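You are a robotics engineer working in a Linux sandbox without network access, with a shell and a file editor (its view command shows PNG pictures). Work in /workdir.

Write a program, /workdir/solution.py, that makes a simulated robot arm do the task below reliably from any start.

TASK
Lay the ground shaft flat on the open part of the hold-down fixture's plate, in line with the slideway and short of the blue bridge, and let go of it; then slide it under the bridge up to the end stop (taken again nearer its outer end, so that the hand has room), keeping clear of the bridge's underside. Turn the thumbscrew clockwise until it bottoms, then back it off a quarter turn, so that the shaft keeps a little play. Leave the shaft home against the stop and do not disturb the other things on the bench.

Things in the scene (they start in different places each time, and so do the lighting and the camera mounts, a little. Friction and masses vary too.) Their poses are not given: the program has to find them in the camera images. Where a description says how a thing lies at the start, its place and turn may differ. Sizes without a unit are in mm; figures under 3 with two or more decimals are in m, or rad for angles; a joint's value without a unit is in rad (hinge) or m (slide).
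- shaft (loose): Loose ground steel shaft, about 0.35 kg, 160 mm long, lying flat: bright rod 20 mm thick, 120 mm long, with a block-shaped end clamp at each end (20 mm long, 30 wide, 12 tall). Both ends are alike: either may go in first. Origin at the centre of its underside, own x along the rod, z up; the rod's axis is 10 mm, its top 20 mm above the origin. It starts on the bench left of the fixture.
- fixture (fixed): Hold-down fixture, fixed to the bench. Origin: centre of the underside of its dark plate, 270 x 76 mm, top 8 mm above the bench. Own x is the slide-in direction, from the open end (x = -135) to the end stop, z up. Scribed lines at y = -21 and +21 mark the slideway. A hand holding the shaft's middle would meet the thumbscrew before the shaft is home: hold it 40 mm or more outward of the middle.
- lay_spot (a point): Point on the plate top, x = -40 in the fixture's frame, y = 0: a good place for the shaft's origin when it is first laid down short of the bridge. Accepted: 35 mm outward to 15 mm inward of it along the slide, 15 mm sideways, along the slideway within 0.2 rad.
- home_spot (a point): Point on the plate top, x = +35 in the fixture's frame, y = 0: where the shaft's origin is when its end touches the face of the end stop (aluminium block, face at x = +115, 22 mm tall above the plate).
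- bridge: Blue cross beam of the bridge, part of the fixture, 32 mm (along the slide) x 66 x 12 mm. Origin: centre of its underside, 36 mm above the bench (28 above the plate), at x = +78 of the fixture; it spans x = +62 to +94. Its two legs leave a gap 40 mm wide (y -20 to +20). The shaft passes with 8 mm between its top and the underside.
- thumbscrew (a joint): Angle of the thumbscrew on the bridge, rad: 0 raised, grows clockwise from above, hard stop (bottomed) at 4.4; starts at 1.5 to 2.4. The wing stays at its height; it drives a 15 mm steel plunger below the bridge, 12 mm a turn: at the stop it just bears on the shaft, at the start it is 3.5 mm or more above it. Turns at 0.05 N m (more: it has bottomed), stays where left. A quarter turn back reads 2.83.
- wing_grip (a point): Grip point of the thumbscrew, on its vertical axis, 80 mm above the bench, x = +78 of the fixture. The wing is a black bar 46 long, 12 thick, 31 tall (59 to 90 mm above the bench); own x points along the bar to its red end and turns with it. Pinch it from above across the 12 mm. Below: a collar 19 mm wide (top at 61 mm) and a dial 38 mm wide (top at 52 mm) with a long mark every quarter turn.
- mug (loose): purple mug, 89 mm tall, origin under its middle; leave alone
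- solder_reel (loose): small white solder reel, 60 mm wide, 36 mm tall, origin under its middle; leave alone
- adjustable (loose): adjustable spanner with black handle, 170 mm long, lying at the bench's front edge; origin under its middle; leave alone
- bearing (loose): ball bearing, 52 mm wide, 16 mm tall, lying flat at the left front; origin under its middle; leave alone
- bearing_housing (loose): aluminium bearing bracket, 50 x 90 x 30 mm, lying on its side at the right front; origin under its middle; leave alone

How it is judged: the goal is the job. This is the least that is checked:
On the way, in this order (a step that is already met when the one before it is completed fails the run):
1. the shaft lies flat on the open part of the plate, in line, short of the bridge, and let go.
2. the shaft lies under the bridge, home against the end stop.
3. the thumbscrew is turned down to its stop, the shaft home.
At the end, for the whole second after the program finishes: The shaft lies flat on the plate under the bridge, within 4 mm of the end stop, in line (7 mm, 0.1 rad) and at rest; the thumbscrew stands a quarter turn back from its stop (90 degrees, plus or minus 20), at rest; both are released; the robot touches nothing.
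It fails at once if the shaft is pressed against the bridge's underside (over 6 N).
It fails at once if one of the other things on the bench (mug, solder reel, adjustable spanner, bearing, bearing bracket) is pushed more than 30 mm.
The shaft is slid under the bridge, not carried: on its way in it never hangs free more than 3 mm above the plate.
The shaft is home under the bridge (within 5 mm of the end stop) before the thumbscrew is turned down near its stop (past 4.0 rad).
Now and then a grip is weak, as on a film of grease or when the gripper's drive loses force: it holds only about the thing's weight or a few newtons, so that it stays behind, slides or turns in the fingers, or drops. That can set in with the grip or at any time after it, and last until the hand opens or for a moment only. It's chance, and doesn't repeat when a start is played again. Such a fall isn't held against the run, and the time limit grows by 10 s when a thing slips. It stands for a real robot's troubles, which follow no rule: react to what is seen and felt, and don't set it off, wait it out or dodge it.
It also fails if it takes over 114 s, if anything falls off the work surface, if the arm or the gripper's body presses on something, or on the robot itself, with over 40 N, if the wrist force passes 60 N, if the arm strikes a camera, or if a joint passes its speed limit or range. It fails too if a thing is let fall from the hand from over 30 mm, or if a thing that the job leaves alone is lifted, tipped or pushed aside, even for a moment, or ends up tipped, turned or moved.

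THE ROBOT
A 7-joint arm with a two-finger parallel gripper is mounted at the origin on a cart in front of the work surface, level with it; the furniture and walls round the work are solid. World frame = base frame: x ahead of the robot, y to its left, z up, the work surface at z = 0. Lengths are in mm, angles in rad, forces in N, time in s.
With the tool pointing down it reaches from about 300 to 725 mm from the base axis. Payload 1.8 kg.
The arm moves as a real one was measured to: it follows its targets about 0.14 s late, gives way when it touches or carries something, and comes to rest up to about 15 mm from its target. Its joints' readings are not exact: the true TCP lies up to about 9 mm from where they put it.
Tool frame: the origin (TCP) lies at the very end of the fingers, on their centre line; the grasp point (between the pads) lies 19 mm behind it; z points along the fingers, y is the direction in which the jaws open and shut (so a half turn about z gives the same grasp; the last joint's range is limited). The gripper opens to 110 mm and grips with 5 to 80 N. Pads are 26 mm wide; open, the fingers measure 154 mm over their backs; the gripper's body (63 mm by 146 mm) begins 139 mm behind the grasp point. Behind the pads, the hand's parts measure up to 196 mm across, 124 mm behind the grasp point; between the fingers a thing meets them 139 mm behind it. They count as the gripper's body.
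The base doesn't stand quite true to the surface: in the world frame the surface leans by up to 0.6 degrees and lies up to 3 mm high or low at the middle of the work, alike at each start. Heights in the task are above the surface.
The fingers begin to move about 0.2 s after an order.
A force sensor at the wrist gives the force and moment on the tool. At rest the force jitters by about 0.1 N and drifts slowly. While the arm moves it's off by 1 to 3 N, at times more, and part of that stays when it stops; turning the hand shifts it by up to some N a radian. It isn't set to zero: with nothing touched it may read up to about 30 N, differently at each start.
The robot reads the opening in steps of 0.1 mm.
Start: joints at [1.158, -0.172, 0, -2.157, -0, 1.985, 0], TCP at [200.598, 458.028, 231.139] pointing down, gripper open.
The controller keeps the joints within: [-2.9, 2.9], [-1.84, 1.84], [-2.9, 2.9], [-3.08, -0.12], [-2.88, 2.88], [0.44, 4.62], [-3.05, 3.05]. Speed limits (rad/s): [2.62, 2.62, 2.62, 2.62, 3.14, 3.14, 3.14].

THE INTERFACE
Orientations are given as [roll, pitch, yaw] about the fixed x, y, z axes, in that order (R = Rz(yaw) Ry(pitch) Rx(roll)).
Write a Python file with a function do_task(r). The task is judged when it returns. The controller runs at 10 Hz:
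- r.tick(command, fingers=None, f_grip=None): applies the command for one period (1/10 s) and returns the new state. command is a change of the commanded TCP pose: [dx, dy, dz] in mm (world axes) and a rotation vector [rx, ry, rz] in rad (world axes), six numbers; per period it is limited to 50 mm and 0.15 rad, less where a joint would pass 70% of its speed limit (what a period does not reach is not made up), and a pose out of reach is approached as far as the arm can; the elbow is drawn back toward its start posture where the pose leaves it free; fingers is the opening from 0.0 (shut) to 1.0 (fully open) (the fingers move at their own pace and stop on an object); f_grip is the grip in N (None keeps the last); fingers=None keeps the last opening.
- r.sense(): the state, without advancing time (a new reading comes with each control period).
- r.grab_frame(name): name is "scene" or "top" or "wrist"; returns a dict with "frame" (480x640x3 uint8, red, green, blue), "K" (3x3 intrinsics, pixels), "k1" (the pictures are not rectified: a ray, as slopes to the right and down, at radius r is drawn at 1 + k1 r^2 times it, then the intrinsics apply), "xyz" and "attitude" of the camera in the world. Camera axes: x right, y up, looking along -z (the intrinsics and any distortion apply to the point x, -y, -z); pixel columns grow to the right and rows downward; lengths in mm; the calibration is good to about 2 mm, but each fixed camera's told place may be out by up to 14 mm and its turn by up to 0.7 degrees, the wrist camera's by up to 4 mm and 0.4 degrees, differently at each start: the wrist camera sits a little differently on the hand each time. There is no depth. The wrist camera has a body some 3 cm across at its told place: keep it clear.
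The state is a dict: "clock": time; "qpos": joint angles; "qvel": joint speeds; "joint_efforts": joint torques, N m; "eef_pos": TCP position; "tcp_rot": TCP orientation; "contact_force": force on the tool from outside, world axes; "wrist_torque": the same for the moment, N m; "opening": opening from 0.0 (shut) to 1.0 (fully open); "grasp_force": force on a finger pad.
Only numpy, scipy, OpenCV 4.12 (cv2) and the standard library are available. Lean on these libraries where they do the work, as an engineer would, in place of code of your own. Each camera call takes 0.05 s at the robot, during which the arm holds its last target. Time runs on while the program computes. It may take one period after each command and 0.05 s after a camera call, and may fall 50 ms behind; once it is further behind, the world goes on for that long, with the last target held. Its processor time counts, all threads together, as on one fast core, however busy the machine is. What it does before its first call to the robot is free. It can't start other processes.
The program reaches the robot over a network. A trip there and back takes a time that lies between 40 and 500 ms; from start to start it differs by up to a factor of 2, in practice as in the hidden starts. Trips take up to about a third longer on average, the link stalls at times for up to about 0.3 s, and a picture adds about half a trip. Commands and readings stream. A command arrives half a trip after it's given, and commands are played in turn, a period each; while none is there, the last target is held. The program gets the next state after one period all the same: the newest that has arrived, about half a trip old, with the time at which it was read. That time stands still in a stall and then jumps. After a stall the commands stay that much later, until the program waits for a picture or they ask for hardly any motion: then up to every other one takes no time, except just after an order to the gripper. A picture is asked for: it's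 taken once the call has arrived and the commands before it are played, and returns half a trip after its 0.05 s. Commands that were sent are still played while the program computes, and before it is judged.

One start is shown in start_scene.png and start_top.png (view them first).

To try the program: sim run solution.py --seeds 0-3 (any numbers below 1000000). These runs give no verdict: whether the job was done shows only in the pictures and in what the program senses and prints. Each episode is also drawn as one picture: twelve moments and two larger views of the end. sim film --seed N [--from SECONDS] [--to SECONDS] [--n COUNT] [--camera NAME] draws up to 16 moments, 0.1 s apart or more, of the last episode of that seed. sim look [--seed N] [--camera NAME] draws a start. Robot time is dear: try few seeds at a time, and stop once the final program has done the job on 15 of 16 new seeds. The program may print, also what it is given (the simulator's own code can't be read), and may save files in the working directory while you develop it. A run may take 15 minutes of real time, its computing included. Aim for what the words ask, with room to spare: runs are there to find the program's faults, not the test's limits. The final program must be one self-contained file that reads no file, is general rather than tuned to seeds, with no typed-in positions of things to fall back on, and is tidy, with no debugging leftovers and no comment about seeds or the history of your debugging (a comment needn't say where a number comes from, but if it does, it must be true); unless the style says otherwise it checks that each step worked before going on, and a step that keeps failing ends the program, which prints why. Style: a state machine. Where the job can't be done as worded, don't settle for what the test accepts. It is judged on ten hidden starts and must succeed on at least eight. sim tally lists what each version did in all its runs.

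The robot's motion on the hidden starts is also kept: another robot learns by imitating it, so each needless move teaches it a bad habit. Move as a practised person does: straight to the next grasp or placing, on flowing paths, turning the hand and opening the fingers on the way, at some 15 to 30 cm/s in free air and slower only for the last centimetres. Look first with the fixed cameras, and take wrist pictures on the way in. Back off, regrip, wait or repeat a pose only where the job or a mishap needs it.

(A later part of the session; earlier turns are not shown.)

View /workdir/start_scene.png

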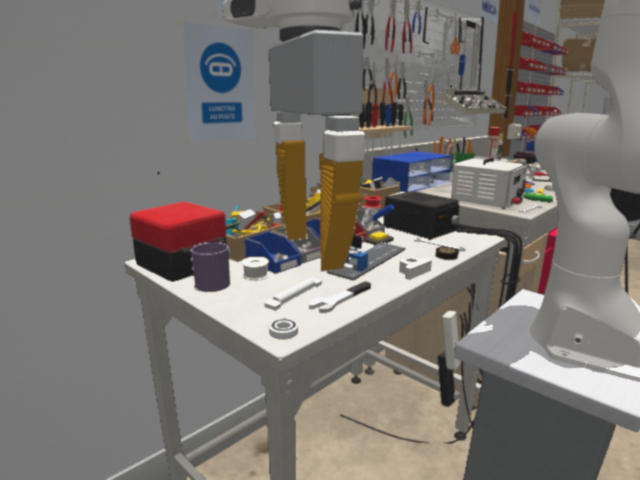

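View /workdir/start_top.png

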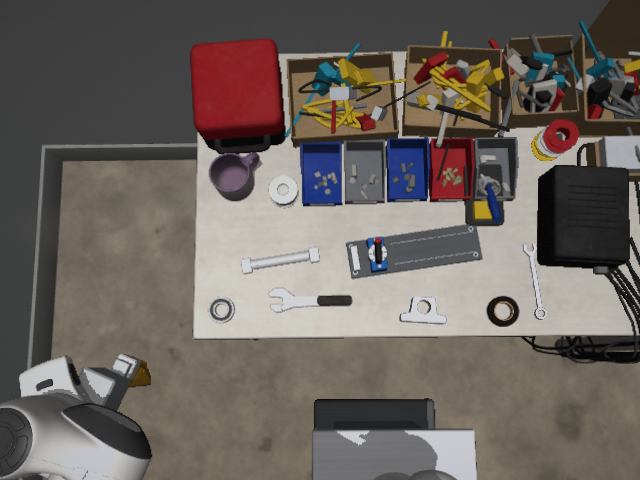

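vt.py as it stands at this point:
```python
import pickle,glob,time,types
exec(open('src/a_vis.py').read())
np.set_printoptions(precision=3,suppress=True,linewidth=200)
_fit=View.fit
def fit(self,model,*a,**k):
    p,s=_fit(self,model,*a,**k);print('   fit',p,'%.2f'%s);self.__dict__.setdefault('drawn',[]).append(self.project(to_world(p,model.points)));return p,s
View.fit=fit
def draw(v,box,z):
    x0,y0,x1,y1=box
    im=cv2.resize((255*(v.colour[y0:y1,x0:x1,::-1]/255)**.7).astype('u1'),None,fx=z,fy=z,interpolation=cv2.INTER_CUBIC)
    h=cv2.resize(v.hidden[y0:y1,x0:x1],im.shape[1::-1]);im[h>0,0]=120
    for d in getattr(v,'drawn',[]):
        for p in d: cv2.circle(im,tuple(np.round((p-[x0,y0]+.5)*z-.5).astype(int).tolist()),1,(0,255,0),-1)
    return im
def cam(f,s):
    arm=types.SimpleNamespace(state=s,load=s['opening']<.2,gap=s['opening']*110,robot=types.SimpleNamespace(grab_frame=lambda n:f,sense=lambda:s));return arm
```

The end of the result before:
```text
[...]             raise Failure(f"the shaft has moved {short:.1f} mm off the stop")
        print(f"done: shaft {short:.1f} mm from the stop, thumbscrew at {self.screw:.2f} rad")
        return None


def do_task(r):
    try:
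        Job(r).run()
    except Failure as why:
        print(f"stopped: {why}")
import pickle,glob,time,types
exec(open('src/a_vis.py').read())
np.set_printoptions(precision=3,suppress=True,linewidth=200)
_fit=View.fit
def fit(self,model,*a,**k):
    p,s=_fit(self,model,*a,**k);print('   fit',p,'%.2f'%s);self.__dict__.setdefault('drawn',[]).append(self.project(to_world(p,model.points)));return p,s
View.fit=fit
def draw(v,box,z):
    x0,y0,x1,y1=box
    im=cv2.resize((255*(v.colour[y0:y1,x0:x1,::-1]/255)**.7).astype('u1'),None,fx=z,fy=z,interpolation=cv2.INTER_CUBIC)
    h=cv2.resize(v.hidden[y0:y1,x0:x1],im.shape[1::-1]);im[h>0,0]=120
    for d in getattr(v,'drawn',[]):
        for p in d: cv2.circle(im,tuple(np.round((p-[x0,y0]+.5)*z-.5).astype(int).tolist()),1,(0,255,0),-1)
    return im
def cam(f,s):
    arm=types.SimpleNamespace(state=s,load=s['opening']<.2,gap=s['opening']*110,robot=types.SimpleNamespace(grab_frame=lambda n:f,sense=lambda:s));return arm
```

```bash
cd /workdir && time (for s in $(seq 1000 1059); do sim look --seed $s --camera top; done | tail -2)
cat > t9.py <<'E'
import cv2,numpy as np,sys
ims=[cv2.resize(cv2.imread('pics/look_%d.png'%i)[130:360,150:480],None,fx=.6,fy=.6,interpolation=cv2.INTER_AREA) for i in range(32,92)]
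cv2.imwrite('m.png',np.vstack([np.hstack(ims[i:i+6]) for i in range(0,60,6)]))
im=cv2.imread('pics/look_31.png')[...,::-1]
for n,p in dict(bench=(400,305),shadow=(230,250),rod=(225,286),floor=(100,250),floor2=(250,380),plate=(380,255),rail=(100,157),greybin=(350,165),mug=(220,175),wall=(100,80)).items(): print(n,im[p[1],p[0]])
E
python3 t9.py
```

View /workdir/m.png

```text
picture: /workdir/pics/look_90.png
picture: /workdir/pics/look_91.png
bench [105 101  94]
shadow [104 100  94]
rod [125 122 120]
floor [149 133 113]
floor2 [120 106  91]
plate [83 83 82]
rail [94 93 89]
greybin [114 113 111]
mug [60 47 58]
wall [123 121 119]

real	3m48.145s
user	0m2.250s
sys	0m0.559s
```

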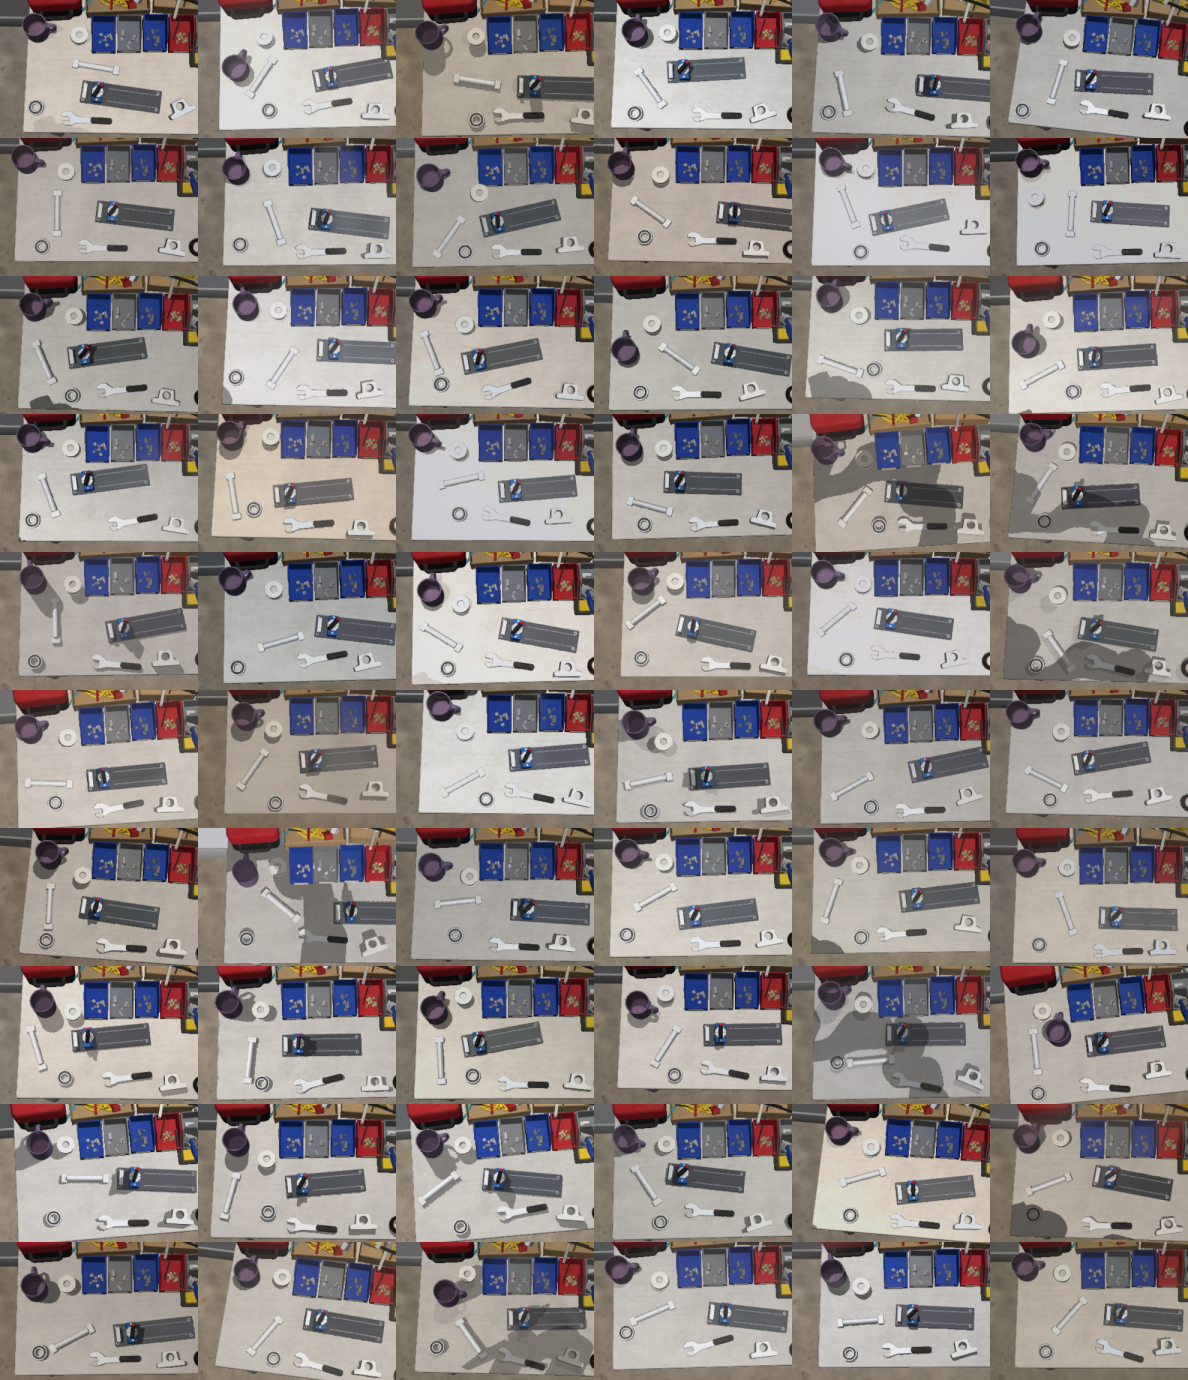

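```bash
cd /workdir && nproc; cat > t10.py <<'E'
import vt,sys
from vt import *
View.fit=vt._fit
from multiprocessing import Pool
f=pickle.load(open(glob.glob('d/p_*')[0],'rb'))['top']
IDS=[*range(1,7),*range(14,92)]
def masks(v,fx):
    light=v.colour.min(axis=2);bench=np.percentile(v.plan(light,fx[:3],200,4.0),70)
    def fin(c): return cv2.dilate(cv2.morphologyEx(c.astype('u1'),cv2.MORPH_OPEN,np.ones((5,5))),np.ones((5,5)))
    lg=np.log(cv2.blur(v.colour,(3,3))+10);t=lg[...,[0,2]]-lg[...,[1]]
    d=np.linalg.norm(t-np.median(v.plan(t,fx[:3],200,4.0),axis=(0,1)),axis=2)
    return [fin(light<.7*bench),fin(light<0),fin((light<.35*bench)|(d>.08)),fin((light<.7*bench)&(d>.04)|(light<.35*bench))]
def run(i):
    v=View(dict(f,frame=cv2.imread('pics/look_%d.png'%i)[...,::-1]));fx=spot_fixture(v)
    if fx is None: return i,None,None,None
    out=[];c=fx[:3]+[0,250,11];m=shaft_edges(0)
    for h in masks(v,fx):
        v.hidden=h;v.hide(to_world(fx,list(product((-140,140),(-43,43),(0,10)))))
        a=v.search(m,c,230,ALL_YAWS,2);P=np.r_[a[1:3],0,a[3],0,0]
        v.hide(to_world(P,list(product((-90,90),(-22,22),(11,)))))
        b=v.search(m,c,230,ALL_YAWS,2);out.append((a[0],b[0],a[1]-fx[0],a[2]-fx[1]))
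    return i,fx,np.array(out),None
for i,fx,o,_ in Pool(4).imap(run,IDS):
    print(i,'NO FIXTURE' if fx is None else '%4d %4d %.2f | '%(fx[0],fx[1],fx[3])+' | '.join('%.2f %.2f %4d %4d'%tuple(r) for r in o))
E
OMP_NUM_THREADS=1 python3 t10.py
```

```text
4
1  488  -64 1.57 | 0.78 0.34    8  266 | 0.78 0.52    8  266 | 0.78 0.37    8  266 | 0.78 0.34    8  266
2  526   47 1.79 | 0.79 0.29  -44  250 | 0.79 0.55  -44  250 | 0.79 0.42  -44  250 | 0.79 0.31  -44  250
3  549   64 1.42 | 0.57 0.26  -49  257 | 0.70 0.65  -49  257 | 0.70 0.41  -49  257 | 0.70 0.39  -49  257
4  539   36 1.45 | 0.74 0.31  -68  331 | 0.74 0.60  -68  331 | 0.74 0.40  -68  331 | 0.74 0.31  -68  331
5  490  -19 1.41 | 0.72 0.27   -4  262 | 0.72 0.53   -4  262 | 0.72 0.38   -4  262 | 0.72 0.30   -4  262
6  527   65 1.45 | 0.72 0.30  -24  243 | 0.72 0.59  -24  243 | 0.72 0.42  -24  243 | 0.72 0.32  -24  243
14  523   64 1.49 | 0.64 0.28  -18  177 | 0.67 0.64  229  424 | 0.64 0.46  -18  177 | 0.64 0.46  -18  177
15  514   13 1.67 | 0.72 0.30   92  286 | 0.72 0.54   92  286 | 0.72 0.39   92  286 | 0.72 0.35   92  286
16  517   19 1.80 | 0.70 0.32    9  294 | 0.70 0.64    9  294 | 0.56 0.43    9  294 | 0.70 0.34    9  294
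17  535  -28 1.68 | 0.66 0.33    6  277 | 0.66 0.58    6  277 | 0.66 0.40    6  277 | 0.66 0.37    6  277
18  513    4 1.44 | 0.66 0.31    9  219 | 0.66 0.53    9  219 | 0.66 0.47    9  219 | 0.66 0.47    9  219
19  511   29 1.34 | 0.71 0.33  -45  224 | 0.71 0.68  -45  224 | 0.71 0.50  -45  224 | 0.71 0.45  -45  224
20  523   49 1.40 | 0.72 0.28   47  260 | 0.72 0.66   47  260 | 0.72 0.32   47  260 | 0.72 0.29   47  260
21  569   20 1.49 | 0.78 0.29  -76  310 | 0.78 0.66  -76  310 | 0.78 0.50  -76  310 | 0.78 0.48  -76  310
22  517   -8 1.73 | 0.68 0.34  -23  256 | 0.68 0.54  -23  256 | 0.68 0.37  -23  256 | 0.68 0.37  -23  256
23  510   62 1.38 | 0.65 0.39    6  221 | 0.65 0.59    6  221 | 0.65 0.43    6  221 | 0.65 0.43    6  221
24  504  -44 1.51 | 0.76 0.34   -6  316 | 0.76 0.57   -6  316 | 0.76 0.42   -6  316 | 0.76 0.36   -6  316
25  498  -41 1.53 | 0.75 0.32   26  384 | 0.75 0.47   26  384 | 0.75 0.35   26  384 | 0.75 0.47   26  384
26  548   81 1.40 | 0.63 0.33  -22  172 | 0.73 0.67  -22  172 | 0.63 0.60  -22  172 | 0.63 0.41  -22  172
27  513   20 1.40 | 0.64 0.31   13  246 | 0.64 0.54   13  246 | 0.64 0.39   13  246 | 0.64 0.31   13  246
28  520   39 1.60 | 0.78 0.35   12  267 | 0.78 0.54   12  267 | 0.78 0.44   12  267 | 0.78 0.44   12  267
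29  495  -41 1.36 | 0.72 0.29    5  320 | 0.72 0.53    5  320 | 0.72 0.33    5  320 | 0.72 0.33    5  320
30  521   -2 1.62 | 0.70 0.30  -50  238 | 0.70 0.66  -50  238 | 0.70 0.39  -50  238 | 0.70 0.39  -50  238
31  521   50 1.45 | 0.32 0.30  188   47 | 0.74 0.65  -64  277 | 0.74 0.54  -64  277 | 0.74 0.56  -64  277
32  451   74 1.43 | 0.69 0.28   99   86 | 0.69 0.54   99   86 | 0.50 0.44   98   80 | 0.69 0.44   99   86
33  527  -40 1.75 | 0.74 0.36  -12  308 | 0.74 0.54  -12  308 | 0.74 0.50  -12  308 | 0.74 0.50  -12  308
34  481  -64 1.54 | 0.68 0.34   21  272 | 0.70 0.53   21  272 | 0.70 0.42   21  272 | 0.70 0.42   21  272
35  542  103 1.63 | 0.69 0.23  -60  183 | 0.69 0.69  188  389 | 0.69 0.30  -60  183 | 0.69 0.25  -60  183
36  480  -71 1.49 | 0.69 0.29  -17  381 | 0.69 0.52  -17  381 | 0.69 0.33  -17  381 | 0.69 0.33  -17  381
37  500   64 1.52 | 0.64 0.27    0  191 | 0.64 0.53    0  191 | 0.64 0.37    0  191 | 0.64 0.30    0  191
38  516   27 1.45 | 0.82 0.32    8  260 | 0.82 0.52    8  260 | 0.82 0.38    8  260 | 0.82 0.38    8  260
39  489  -28 1.45 | 0.71 0.29    0  250 | 0.71 0.51    0  250 | 0.71 0.43    0  250 | 0.71 0.40    0  250
40  508   62 1.80 | 0.73 0.29  -63  236 | 0.73 0.64  -63  236 | 0.73 0.48  -63  236 | 0.73 0.39  -63  236
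41  513  -63 1.45 | 0.77 0.37   12  354 | 0.77 0.53   12  354 | 0.77 0.35   12  354 | 0.77 0.39   12  354
42  511   86 1.78 | 0.67 0.29   40  205 | 0.67 0.66   40  205 | 0.67 0.29   40  205 | 0.67 0.29   40  205
43  522    8 1.50 | 0.70 0.27   -2  200 | 0.70 0.64   -2  200 | 0.70 0.32   -2  200 | 0.70 0.32   -2  200
44  519  120 1.71 | 0.73 0.27  -32  209 | 0.73 0.61  -32  209 | 0.73 0.39  -32  209 | 0.73 0.34  -32  209
45  522  -53 1.52 | 0.79 0.33  -56  248 | 0.79 0.55  -56  248 | 0.79 0.49  -56  248 | 0.79 0.49  -56  248
46  507  124 1.77 | 0.67 0.30   13  236 | 0.67 0.51   13  236 | 0.53 0.37   10  234 | 0.67 0.35   13  236
47  497  -49 1.40 | 0.77 0.31   -1  243 | 0.77 0.54   -1  243 | 0.77 0.37   -1  243 | 0.77 0.35   -1  243
48  564   36 1.58 | 0.68 0.30  -90  281 | 0.68 0.66  -90  281 | 0.68 0.54  -90  281 | 0.68 0.47  -90  281
49  504   52 1.64 | 0.71 0.25  -60  250 | 0.71 0.67  -60  250 | 0.71 0.42  -60  250 | 0.71 0.44  -60  250
50  558  110 1.70 | 0.75 0.27  -53  203 | 0.75 0.62  -53  203 | 0.75 0.32  -53  203 | 0.75 0.30  -53  203
51  513   91 1.67 | 0.64 0.32  -11  270 | 0.64 0.62  -11  270 | 0.50 0.40  -14  267 | 0.64 0.51  -11  270
52  526    4 1.65 | 0.59 0.27   32  260 | 0.59 0.53   32  260 | 0.59 0.37   32  260 | 0.59 0.37   32  260
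53  546  115 1.54 | 0.76 0.27  -81  176 | 0.76 0.68  -81  176 | 0.76 0.36  -81  176 | 0.76 0.27  -81  176
54  506   37 1.49 | 0.64 0.43  -41  229 | 0.69 0.53  -41  230 | 0.69 0.41  -41  230 | 0.69 0.41  -41  230
55  500  109 1.62 | 0.50 0.21   45  193 | 0.75 0.60   46  196 | 0.75 0.45   46  196 | 0.75 0.42   46  196
56  530  -11 1.75 | 0.64 0.42   17  304 | 0.68 0.54   17  304 | 0.68 0.52   17  304 | 0.68 0.52   17  304
57  514  -50 1.46 | 0.67 0.31  -41  251 | 0.67 0.52  -41  251 | 0.67 0.37  -41  251 | 0.67 0.32  -41  251
58  498    0 1.39 | 0.69 0.31   -8  326 | 0.69 0.51   -8  326 | 0.69 0.35   -8  326 | 0.69 0.31   -8  326
59  505   71 1.35 | 0.76 0.31   66  237 | 0.76 0.50   66  237 | 0.76 0.41   66  237 | 0.76 0.36   66  237
60  537   71 1.42 | 0.67 0.28   16  259 | 0.68 0.67  220  433 | 0.67 0.40   16  259 | 0.67 0.40   16  259
61  500   49 1.40 | 0.45 0.24  -52  196 | 0.69 0.51  -54  197 | 0.69 0.35  -54  197 | 0.69 0.32  -54  197
62  484   54 1.66 | 0.73 0.27  -20  260 | 0.73 0.61  -20  260 | 0.73 0.48  -20  260 | 0.73 0.48  -20  260
63  672 -136 1.56 | 0.60 0.37 -158  428 | 0.60 0.55 -158  428 | 0.60 0.48 -158  428 | 0.60 0.42 -158  428
64  551  -37 1.66 | 0.61 0.33  -83  294 | 0.61 0.53  -83  294 | 0.61 0.35  -83  294 | 0.61 0.33  -83  294
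65  486   23 1.64 | 0.76 0.37  -17  272 | 0.76 0.58  -17  272 | 0.76 0.40  -17  272 | 0.76 0.37  -17  272
66  526  -45 1.78 | 0.71 0.31  -75  321 | 0.71 0.56  -75  321 | 0.71 0.47  -75  321 | 0.71 0.47  -75  321
67  548   73 1.74 | 0.79 0.36  -72  217 | 0.79 0.53  -72  217 | 0.79 0.50  -72  217 | 0.79 0.50  -72  217
68  492   79 1.42 | 0.71 0.28   19  234 | 0.71 0.52   19  234 | 0.71 0.32   19  234 | 0.71 0.29   19  234
69  489 -105 1.56 | 0.71 0.24   28  308 | 0.71 0.50   28  308 | 0.71 0.36   28  308 | 0.71 0.34   28  308
70  494  -38 1.50 | 0.70 0.37   31  313 | 0.70 0.57   31  313 | 0.70 0.39   31  313 | 0.70 0.37   31  313
71  487   64 1.70 | 0.73 0.28   56  211 | 0.73 0.54   56  211 | 0.73 0.31   56  211 | 0.73 0.30   56  211
72  545  -16 1.69 | 0.77 0.33  -15  364 | 0.77 0.58  -15  364 | 0.77 0.51  -15  364 | 0.77 0.51  -15  364
73  471  -15 1.54 | 0.66 0.30   16  241 | 0.66 0.61   16  241 | 0.59 0.48 -134   64 | 0.66 0.61   16  241
74  537  108 1.67 | 0.71 0.30  -31  250 | 0.71 0.66  -31  250 | 0.71 0.61  -31  250 | 0.71 0.48  -31  250
75  511   63 1.58 | 0.48 0.29  -47  240 | 0.65 0.63  -53  241 | 0.65 0.40  -53  241 | 0.65 0.38  -53  241
76  531  123 1.76 | 0.70 0.26  -73  208 | 0.70 0.68  -73  208 | 0.53 0.43  -75  203 | 0.70 0.29  -73  208
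77  547  -20 1.59 | 0.71 0.32  -43  258 | 0.71 0.56  -43  258 | 0.71 0.37  -43  258 | 0.71 0.37  -43  258
78  548   28 1.58 | 0.64 0.43  -91  186 | 0.71 0.67  -91  186 | 0.71 0.49  -91  186 | 0.71 0.57  -91  186
79  524   24 1.70 | 0.70 0.27  -37  304 | 0.70 0.63  -37  304 | 0.70 0.57  -37  304 | 0.70 0.40  -37  304
80  521  -48 1.53 | 0.77 0.30    4  244 | 0.80 0.57    4  244 | 0.80 0.39    4  244 | 0.80 0.38    4  244
81  510   51 1.66 | 0.73 0.31  -43  317 | 0.77 0.66  -42  317 | 0.77 0.43  -42  317 | 0.77 0.41  -42  317
82  514   55 1.48 | 0.37 0.34  -22  278 | 0.68 0.64  -18  286 | 0.68 0.51  -18  286 | 0.68 0.41  -18  286
83  529  106 1.46 | 0.71 0.31  -27  200 | 0.71 0.57  -27  200 | 0.71 0.42  -27  200 | 0.71 0.36  -27  200
84  488    0 1.67 | 0.72 0.26   41  242 | 0.72 0.63   41  242 | 0.55 0.35   41  242 | 0.72 0.33   41  242
85  512    0 1.38 | 0.73 0.28   -5  280 | 0.73 0.58   -5  280 | 0.73 0.48   -5  280 | 0.73 0.38   -5  280
86  476  -38 1.68 | 0.73 0.31  -26  274 | 0.73 0.54  -26  274 | 0.73 0.35  -26  274 | 0.73 0.35  -26  274
87  496  -10 1.40 | 0.67 0.30  -31  265 | 0.67 0.52  -31  265 | 0.67 0.46  -31  265 | 0.67 0.46  -31  265
88  519  -26 1.58 | 0.72 0.37  -70  255 | 0.72 0.59  -70  255 | 0.72 0.51  -70  255 | 0.72 0.51  -70  255
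89  524  -37 1.45 | 0.70 0.31   13  321 | 0.70 0.53   13  321 | 0.70 0.47   13  321 | 0.70 0.47   13  321
90  525    0 1.52 | 0.75 0.40  -15  249 | 0.75 0.70  -15  249 | 0.75 0.47  -15  249 | 0.75 0.42  -15  249
91  524  -37 1.49 | 0.75 0.27    4  248 | 0.75 0.61    4  248 | 0.75 0.40    4  248 | 0.75 0.48    4  248
```

```bash
cd /workdir && cat > t11.py <<'E'
import vt,sys
from vt import *
from multiprocessing import Pool
def fit(self,model,*a,**k):
    p,s=vt._fit(self,model,*a,**k);self.share=s;self.guess=a[0];self.drawn=[self.project(to_world(p,model.points))];return p,s
View.fit=fit
f=pickle.load(open(glob.glob('d/p_*')[0],'rb'))['top']
IDS=[*range(1,7),*range(14,92)]
def run(i):
    v=View(dict(f,frame=cv2.imread('pics/look_%d.png'%i)[...,::-1]));t=time.process_time();fx=spot_fixture(v)
    return i,v.share,draw(v,(230,130,530,330),2),time.process_time()-t
R=sorted(Pool(4).map(run,IDS),key=lambda r:r[1])
print([(r[0],round(r[1],2)) for r in R],R[0][3])
D={r[0]:r for r in R};S=list(dict.fromkeys([63,73,90]+[r[0] for r in R]))[:9]
for i in S: cv2.putText(D[i][2],'%d %.2f'%(i,D[i][1]),(5,25),0,.8,(0,255,255),2)
cv2.imwrite('m.png',np.vstack([np.hstack([D[i][2] for i in S[k:k+3]]) for k in (0,3,6)]))
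E
OMP_NUM_THREADS=1 python3 t11.py
```

View /workdir/m.png

```text
[(63, np.float64(0.4)), (64, np.float64(0.53)), (18, np.float64(0.55)), (20, np.float64(0.55)), (38, np.float64(0.55)), (54, np.float64(0.55)), (83, np.float64(0.55)), (41, np.float64(0.56)), (73, np.float64(0.58)), (29, np.float64(0.59)), (6, np.float64(0.6)), (52, np.float64(0.6)), (34, np.float64(0.61)), (35, np.float64(0.61)), (55, np.float64(0.62)), (69, np.float64(0.63)), (58, np.float64(0.65)), (60, np.float64(0.65)), (37, np.float64(0.66)), (26, np.float64(0.67)), (67, np.float64(0.67)), (78, np.float64(0.67)), (19, np.float64(0.69)), (27, np.float64(0.72)), (30, np.float64(0.72)), (53, np.float64(0.72)), (66, np.float64(0.73)), (81, np.float64(0.76)), (28, np.float64(0.78)), (70, np.float64(0.78)), (36, np.float64(0.8)), (47, np.float64(0.8)), (74, np.float64(0.82)), (21, np.float64(0.83)), (90, np.float64(0.83)), (24, np.float64(0.85)), (25, np.float64(0.85)), (50, np.float64(0.85)), (48, np.float64(0.86)), (59, np.float64(0.88)), (51, np.float64(0.89)), (2, np.float64(0.89)), (14, np.float64(0.89)), (44, np.float64(0.89)), (82, np.float64(0.91)), (76, np.float64(0.91)), (72, np.float64(0.91)), (80, np.float64(0.92)), (23, np.float64(0.92)), (79, np.float64(0.92)), (88, np.float64(0.92)), (33, np.float64(0.94)), (45, np.float64(0.94)), (57, np.float64(0.94)), (77, np.float64(0.94)), (85, np.float64(0.94)), (91, np.float64(0.94)), (5, np.float64(0.95)), (56, np.float64(0.95)), (61, np.float64(0.95)), (31, np.float64(0.96)), (43, np.float64(0.97)), (68, np.float64(0.97)), (87, np.float64(0.97)), (71, np.float64(0.97)), (3, np.float64(0.97)), (4, np.float64(0.97)), (17, np.float64(0.97)), (22, np.float64(0.97)), (89, np.float64(0.98)), (84, np.float64(0.98)), (1, np.float64(0.99)), (42, np.float64(0.99)), (46, np.float64(0.99)), (49, np.float64(0.99)), (15, np.float64(1.0)), (32, np.float64(1.0)), (39, np.float64(1.0)), (40, np.float64(1.0)), (65, np.float64(1.0)), (16, np.float64(1.0)), (62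, np.float64(1.0)), (75, np.float64(1.0)), (86, np.float64(1.0))] 0.169618802
```

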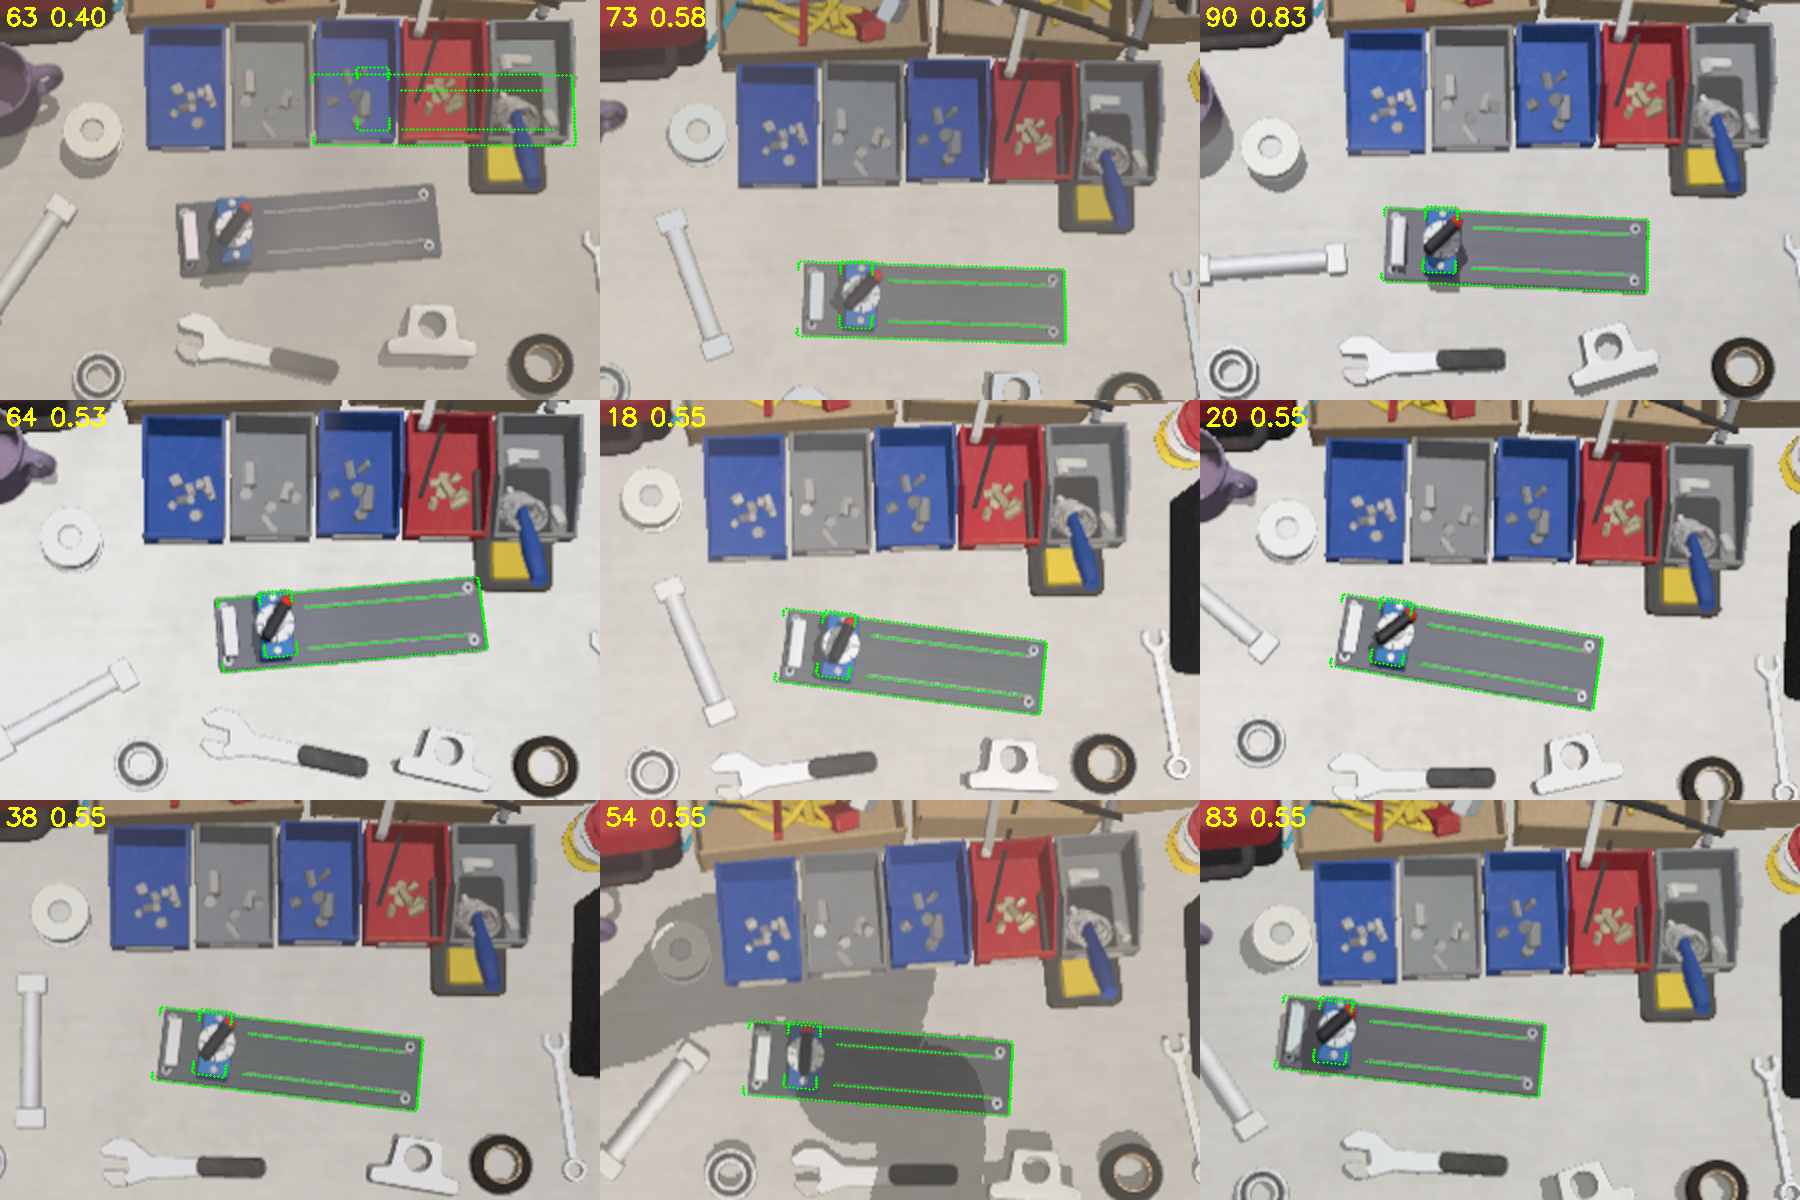

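```bash
cd /workdir && cat > t12.py <<'E'
import vt,sys
from vt import *
View.fit=vt._fit
from multiprocessing import Pool
f=pickle.load(open(glob.glob('d/p_*')[0],'rb'))['top']
IDS=[*range(1,7),*range(14,92)]
def sc(view,mode,truth):
    centre, reach, step = np.array([510.0, 0.0, PLATE_TOP]), 330, 3.0
    plan = view.plan(view.colour, centre, reach, step)
    grey = plan.mean(axis=2)
    blue = (plan[..., 2] > 1.6 * plan[..., 0] + 15).astype(np.float32)
    pen=blue
    if mode==0: dark = (grey < 0.62 * np.percentile(grey, 80)).astype(np.float32)
    else:
        thr={1:.72,2:.78,3:.8,4:.85}[mode]
        surround=cv2.morphologyEx(cv2.blur(grey,(3,3)),cv2.MORPH_CLOSE,np.ones((41,41))) if mode>2 else np.percentile(grey, 80)
        dark=(grey<thr*surround).astype('f4')
        pen=(np.ptp(plan,axis=2)>.35*grey+10).astype('f4')
        blue = (plan[..., 2] > 1.35 * plan[..., 0] + 15).astype(np.float32)
    middle = len(plan) // 2;T=F=-9
    def mean(image, length, width):
        return cv2.blur(image, (round(length / step) | 1, round(width / step) | 1), borderType=cv2.BORDER_CONSTANT)
    for yaw in np.arange(0, 2 * np.pi, np.pi / 36):
        warp = cv2.getRotationMatrix2D((middle, middle), np.degrees(yaw), 1)
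        plate, beam,pn = (cv2.warpAffine(image, warp, dark.shape) for image in (dark, blue,pen))
        score = 2.5 * mean(plate, 270, 76) - 1.8 * mean(plate, 294, 100) - mean(pn, 270, 76) + 0.4 * np.roll(mean(beam, 32, 66), -round(SCREW_X / step), axis=1)
        _, peak, _, cell = cv2.minMaxLoc(score)
        place = (cv2.invertAffineTransform(warp) @ [*cell, 1] - middle) * step + centre[:2]
        if np.linalg.norm(place-truth[:2])<12 and abs(wrap(yaw-truth[3]))<.12: T=max(T,peak)
        else: F=max(F,peak)
    return T,F
def run(i):
    v=View(dict(f,frame=cv2.imread('pics/look_%d.png'%i)[...,::-1]));fx=spot_fixture(v)
    if i==63: fx=v.fit(FIXTURE_EDGES,np.array([535,15,0,1.65,0,0.]),np.array([20,20,.1,.1,1e-4,1e-4]),(12,8,5,3,2));print(fx);fx=fx[0]
    return [sc(v,m,fx) for m in range(5)]
R=np.array(Pool(4).map(run,IDS))
for m in range(5):
    d=R[:,m,0]-R[:,m,1];o=np.argsort(d)[:6];print(m,[(IDS[k],round(float(d[k]),2),round(float(R[k,m,0]),2)) for k in o],np.median(d))
E
OMP_NUM_THREADS=1 python3 t12.py
```

```text
(array([546.067,   7.292,  -0.004,   1.65 ,  -0.   ,  -0.   ]), np.float64(0.8709677419354839))
0 [(63, -9.92, -9.0), (73, 0.01, 1.0), (45, 0.01, 0.99), (59, 0.03, 0.95), (51, 0.03, 1.0), (42, 0.03, 1.02)] 0.11726853251457214
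1 [(78, -9.98, -9.0), (55, -9.98, -9.0), (31, -0.01, 0.96), (54, -0.0, 0.92), (88, 0.01, 1.0), (59, 0.05, 1.03)] 0.12817668914794922
2 [(54, -9.99, -9.0), (55, -9.99, -9.0), (31, -0.0, 0.98), (78, 0.0, 0.99), (88, 0.02, 1.01), (63, 0.05, 1.09)] 0.12820911407470703
3 [(31, 0.03, 0.7), (78, 0.05, 1.01), (63, 0.05, 1.09), (51, 0.05, 1.09), (25, 0.08, 1.11), (55, 0.1, 1.02)] 0.12909948825836182
4 [(78, 0.0, 0.94), (63, 0.05, 1.07), (51, 0.05, 1.09), (55, 0.07, 1.01), (25, 0.08, 1.1), (54, 0.08, 1.0)] 0.1273825764656067
```

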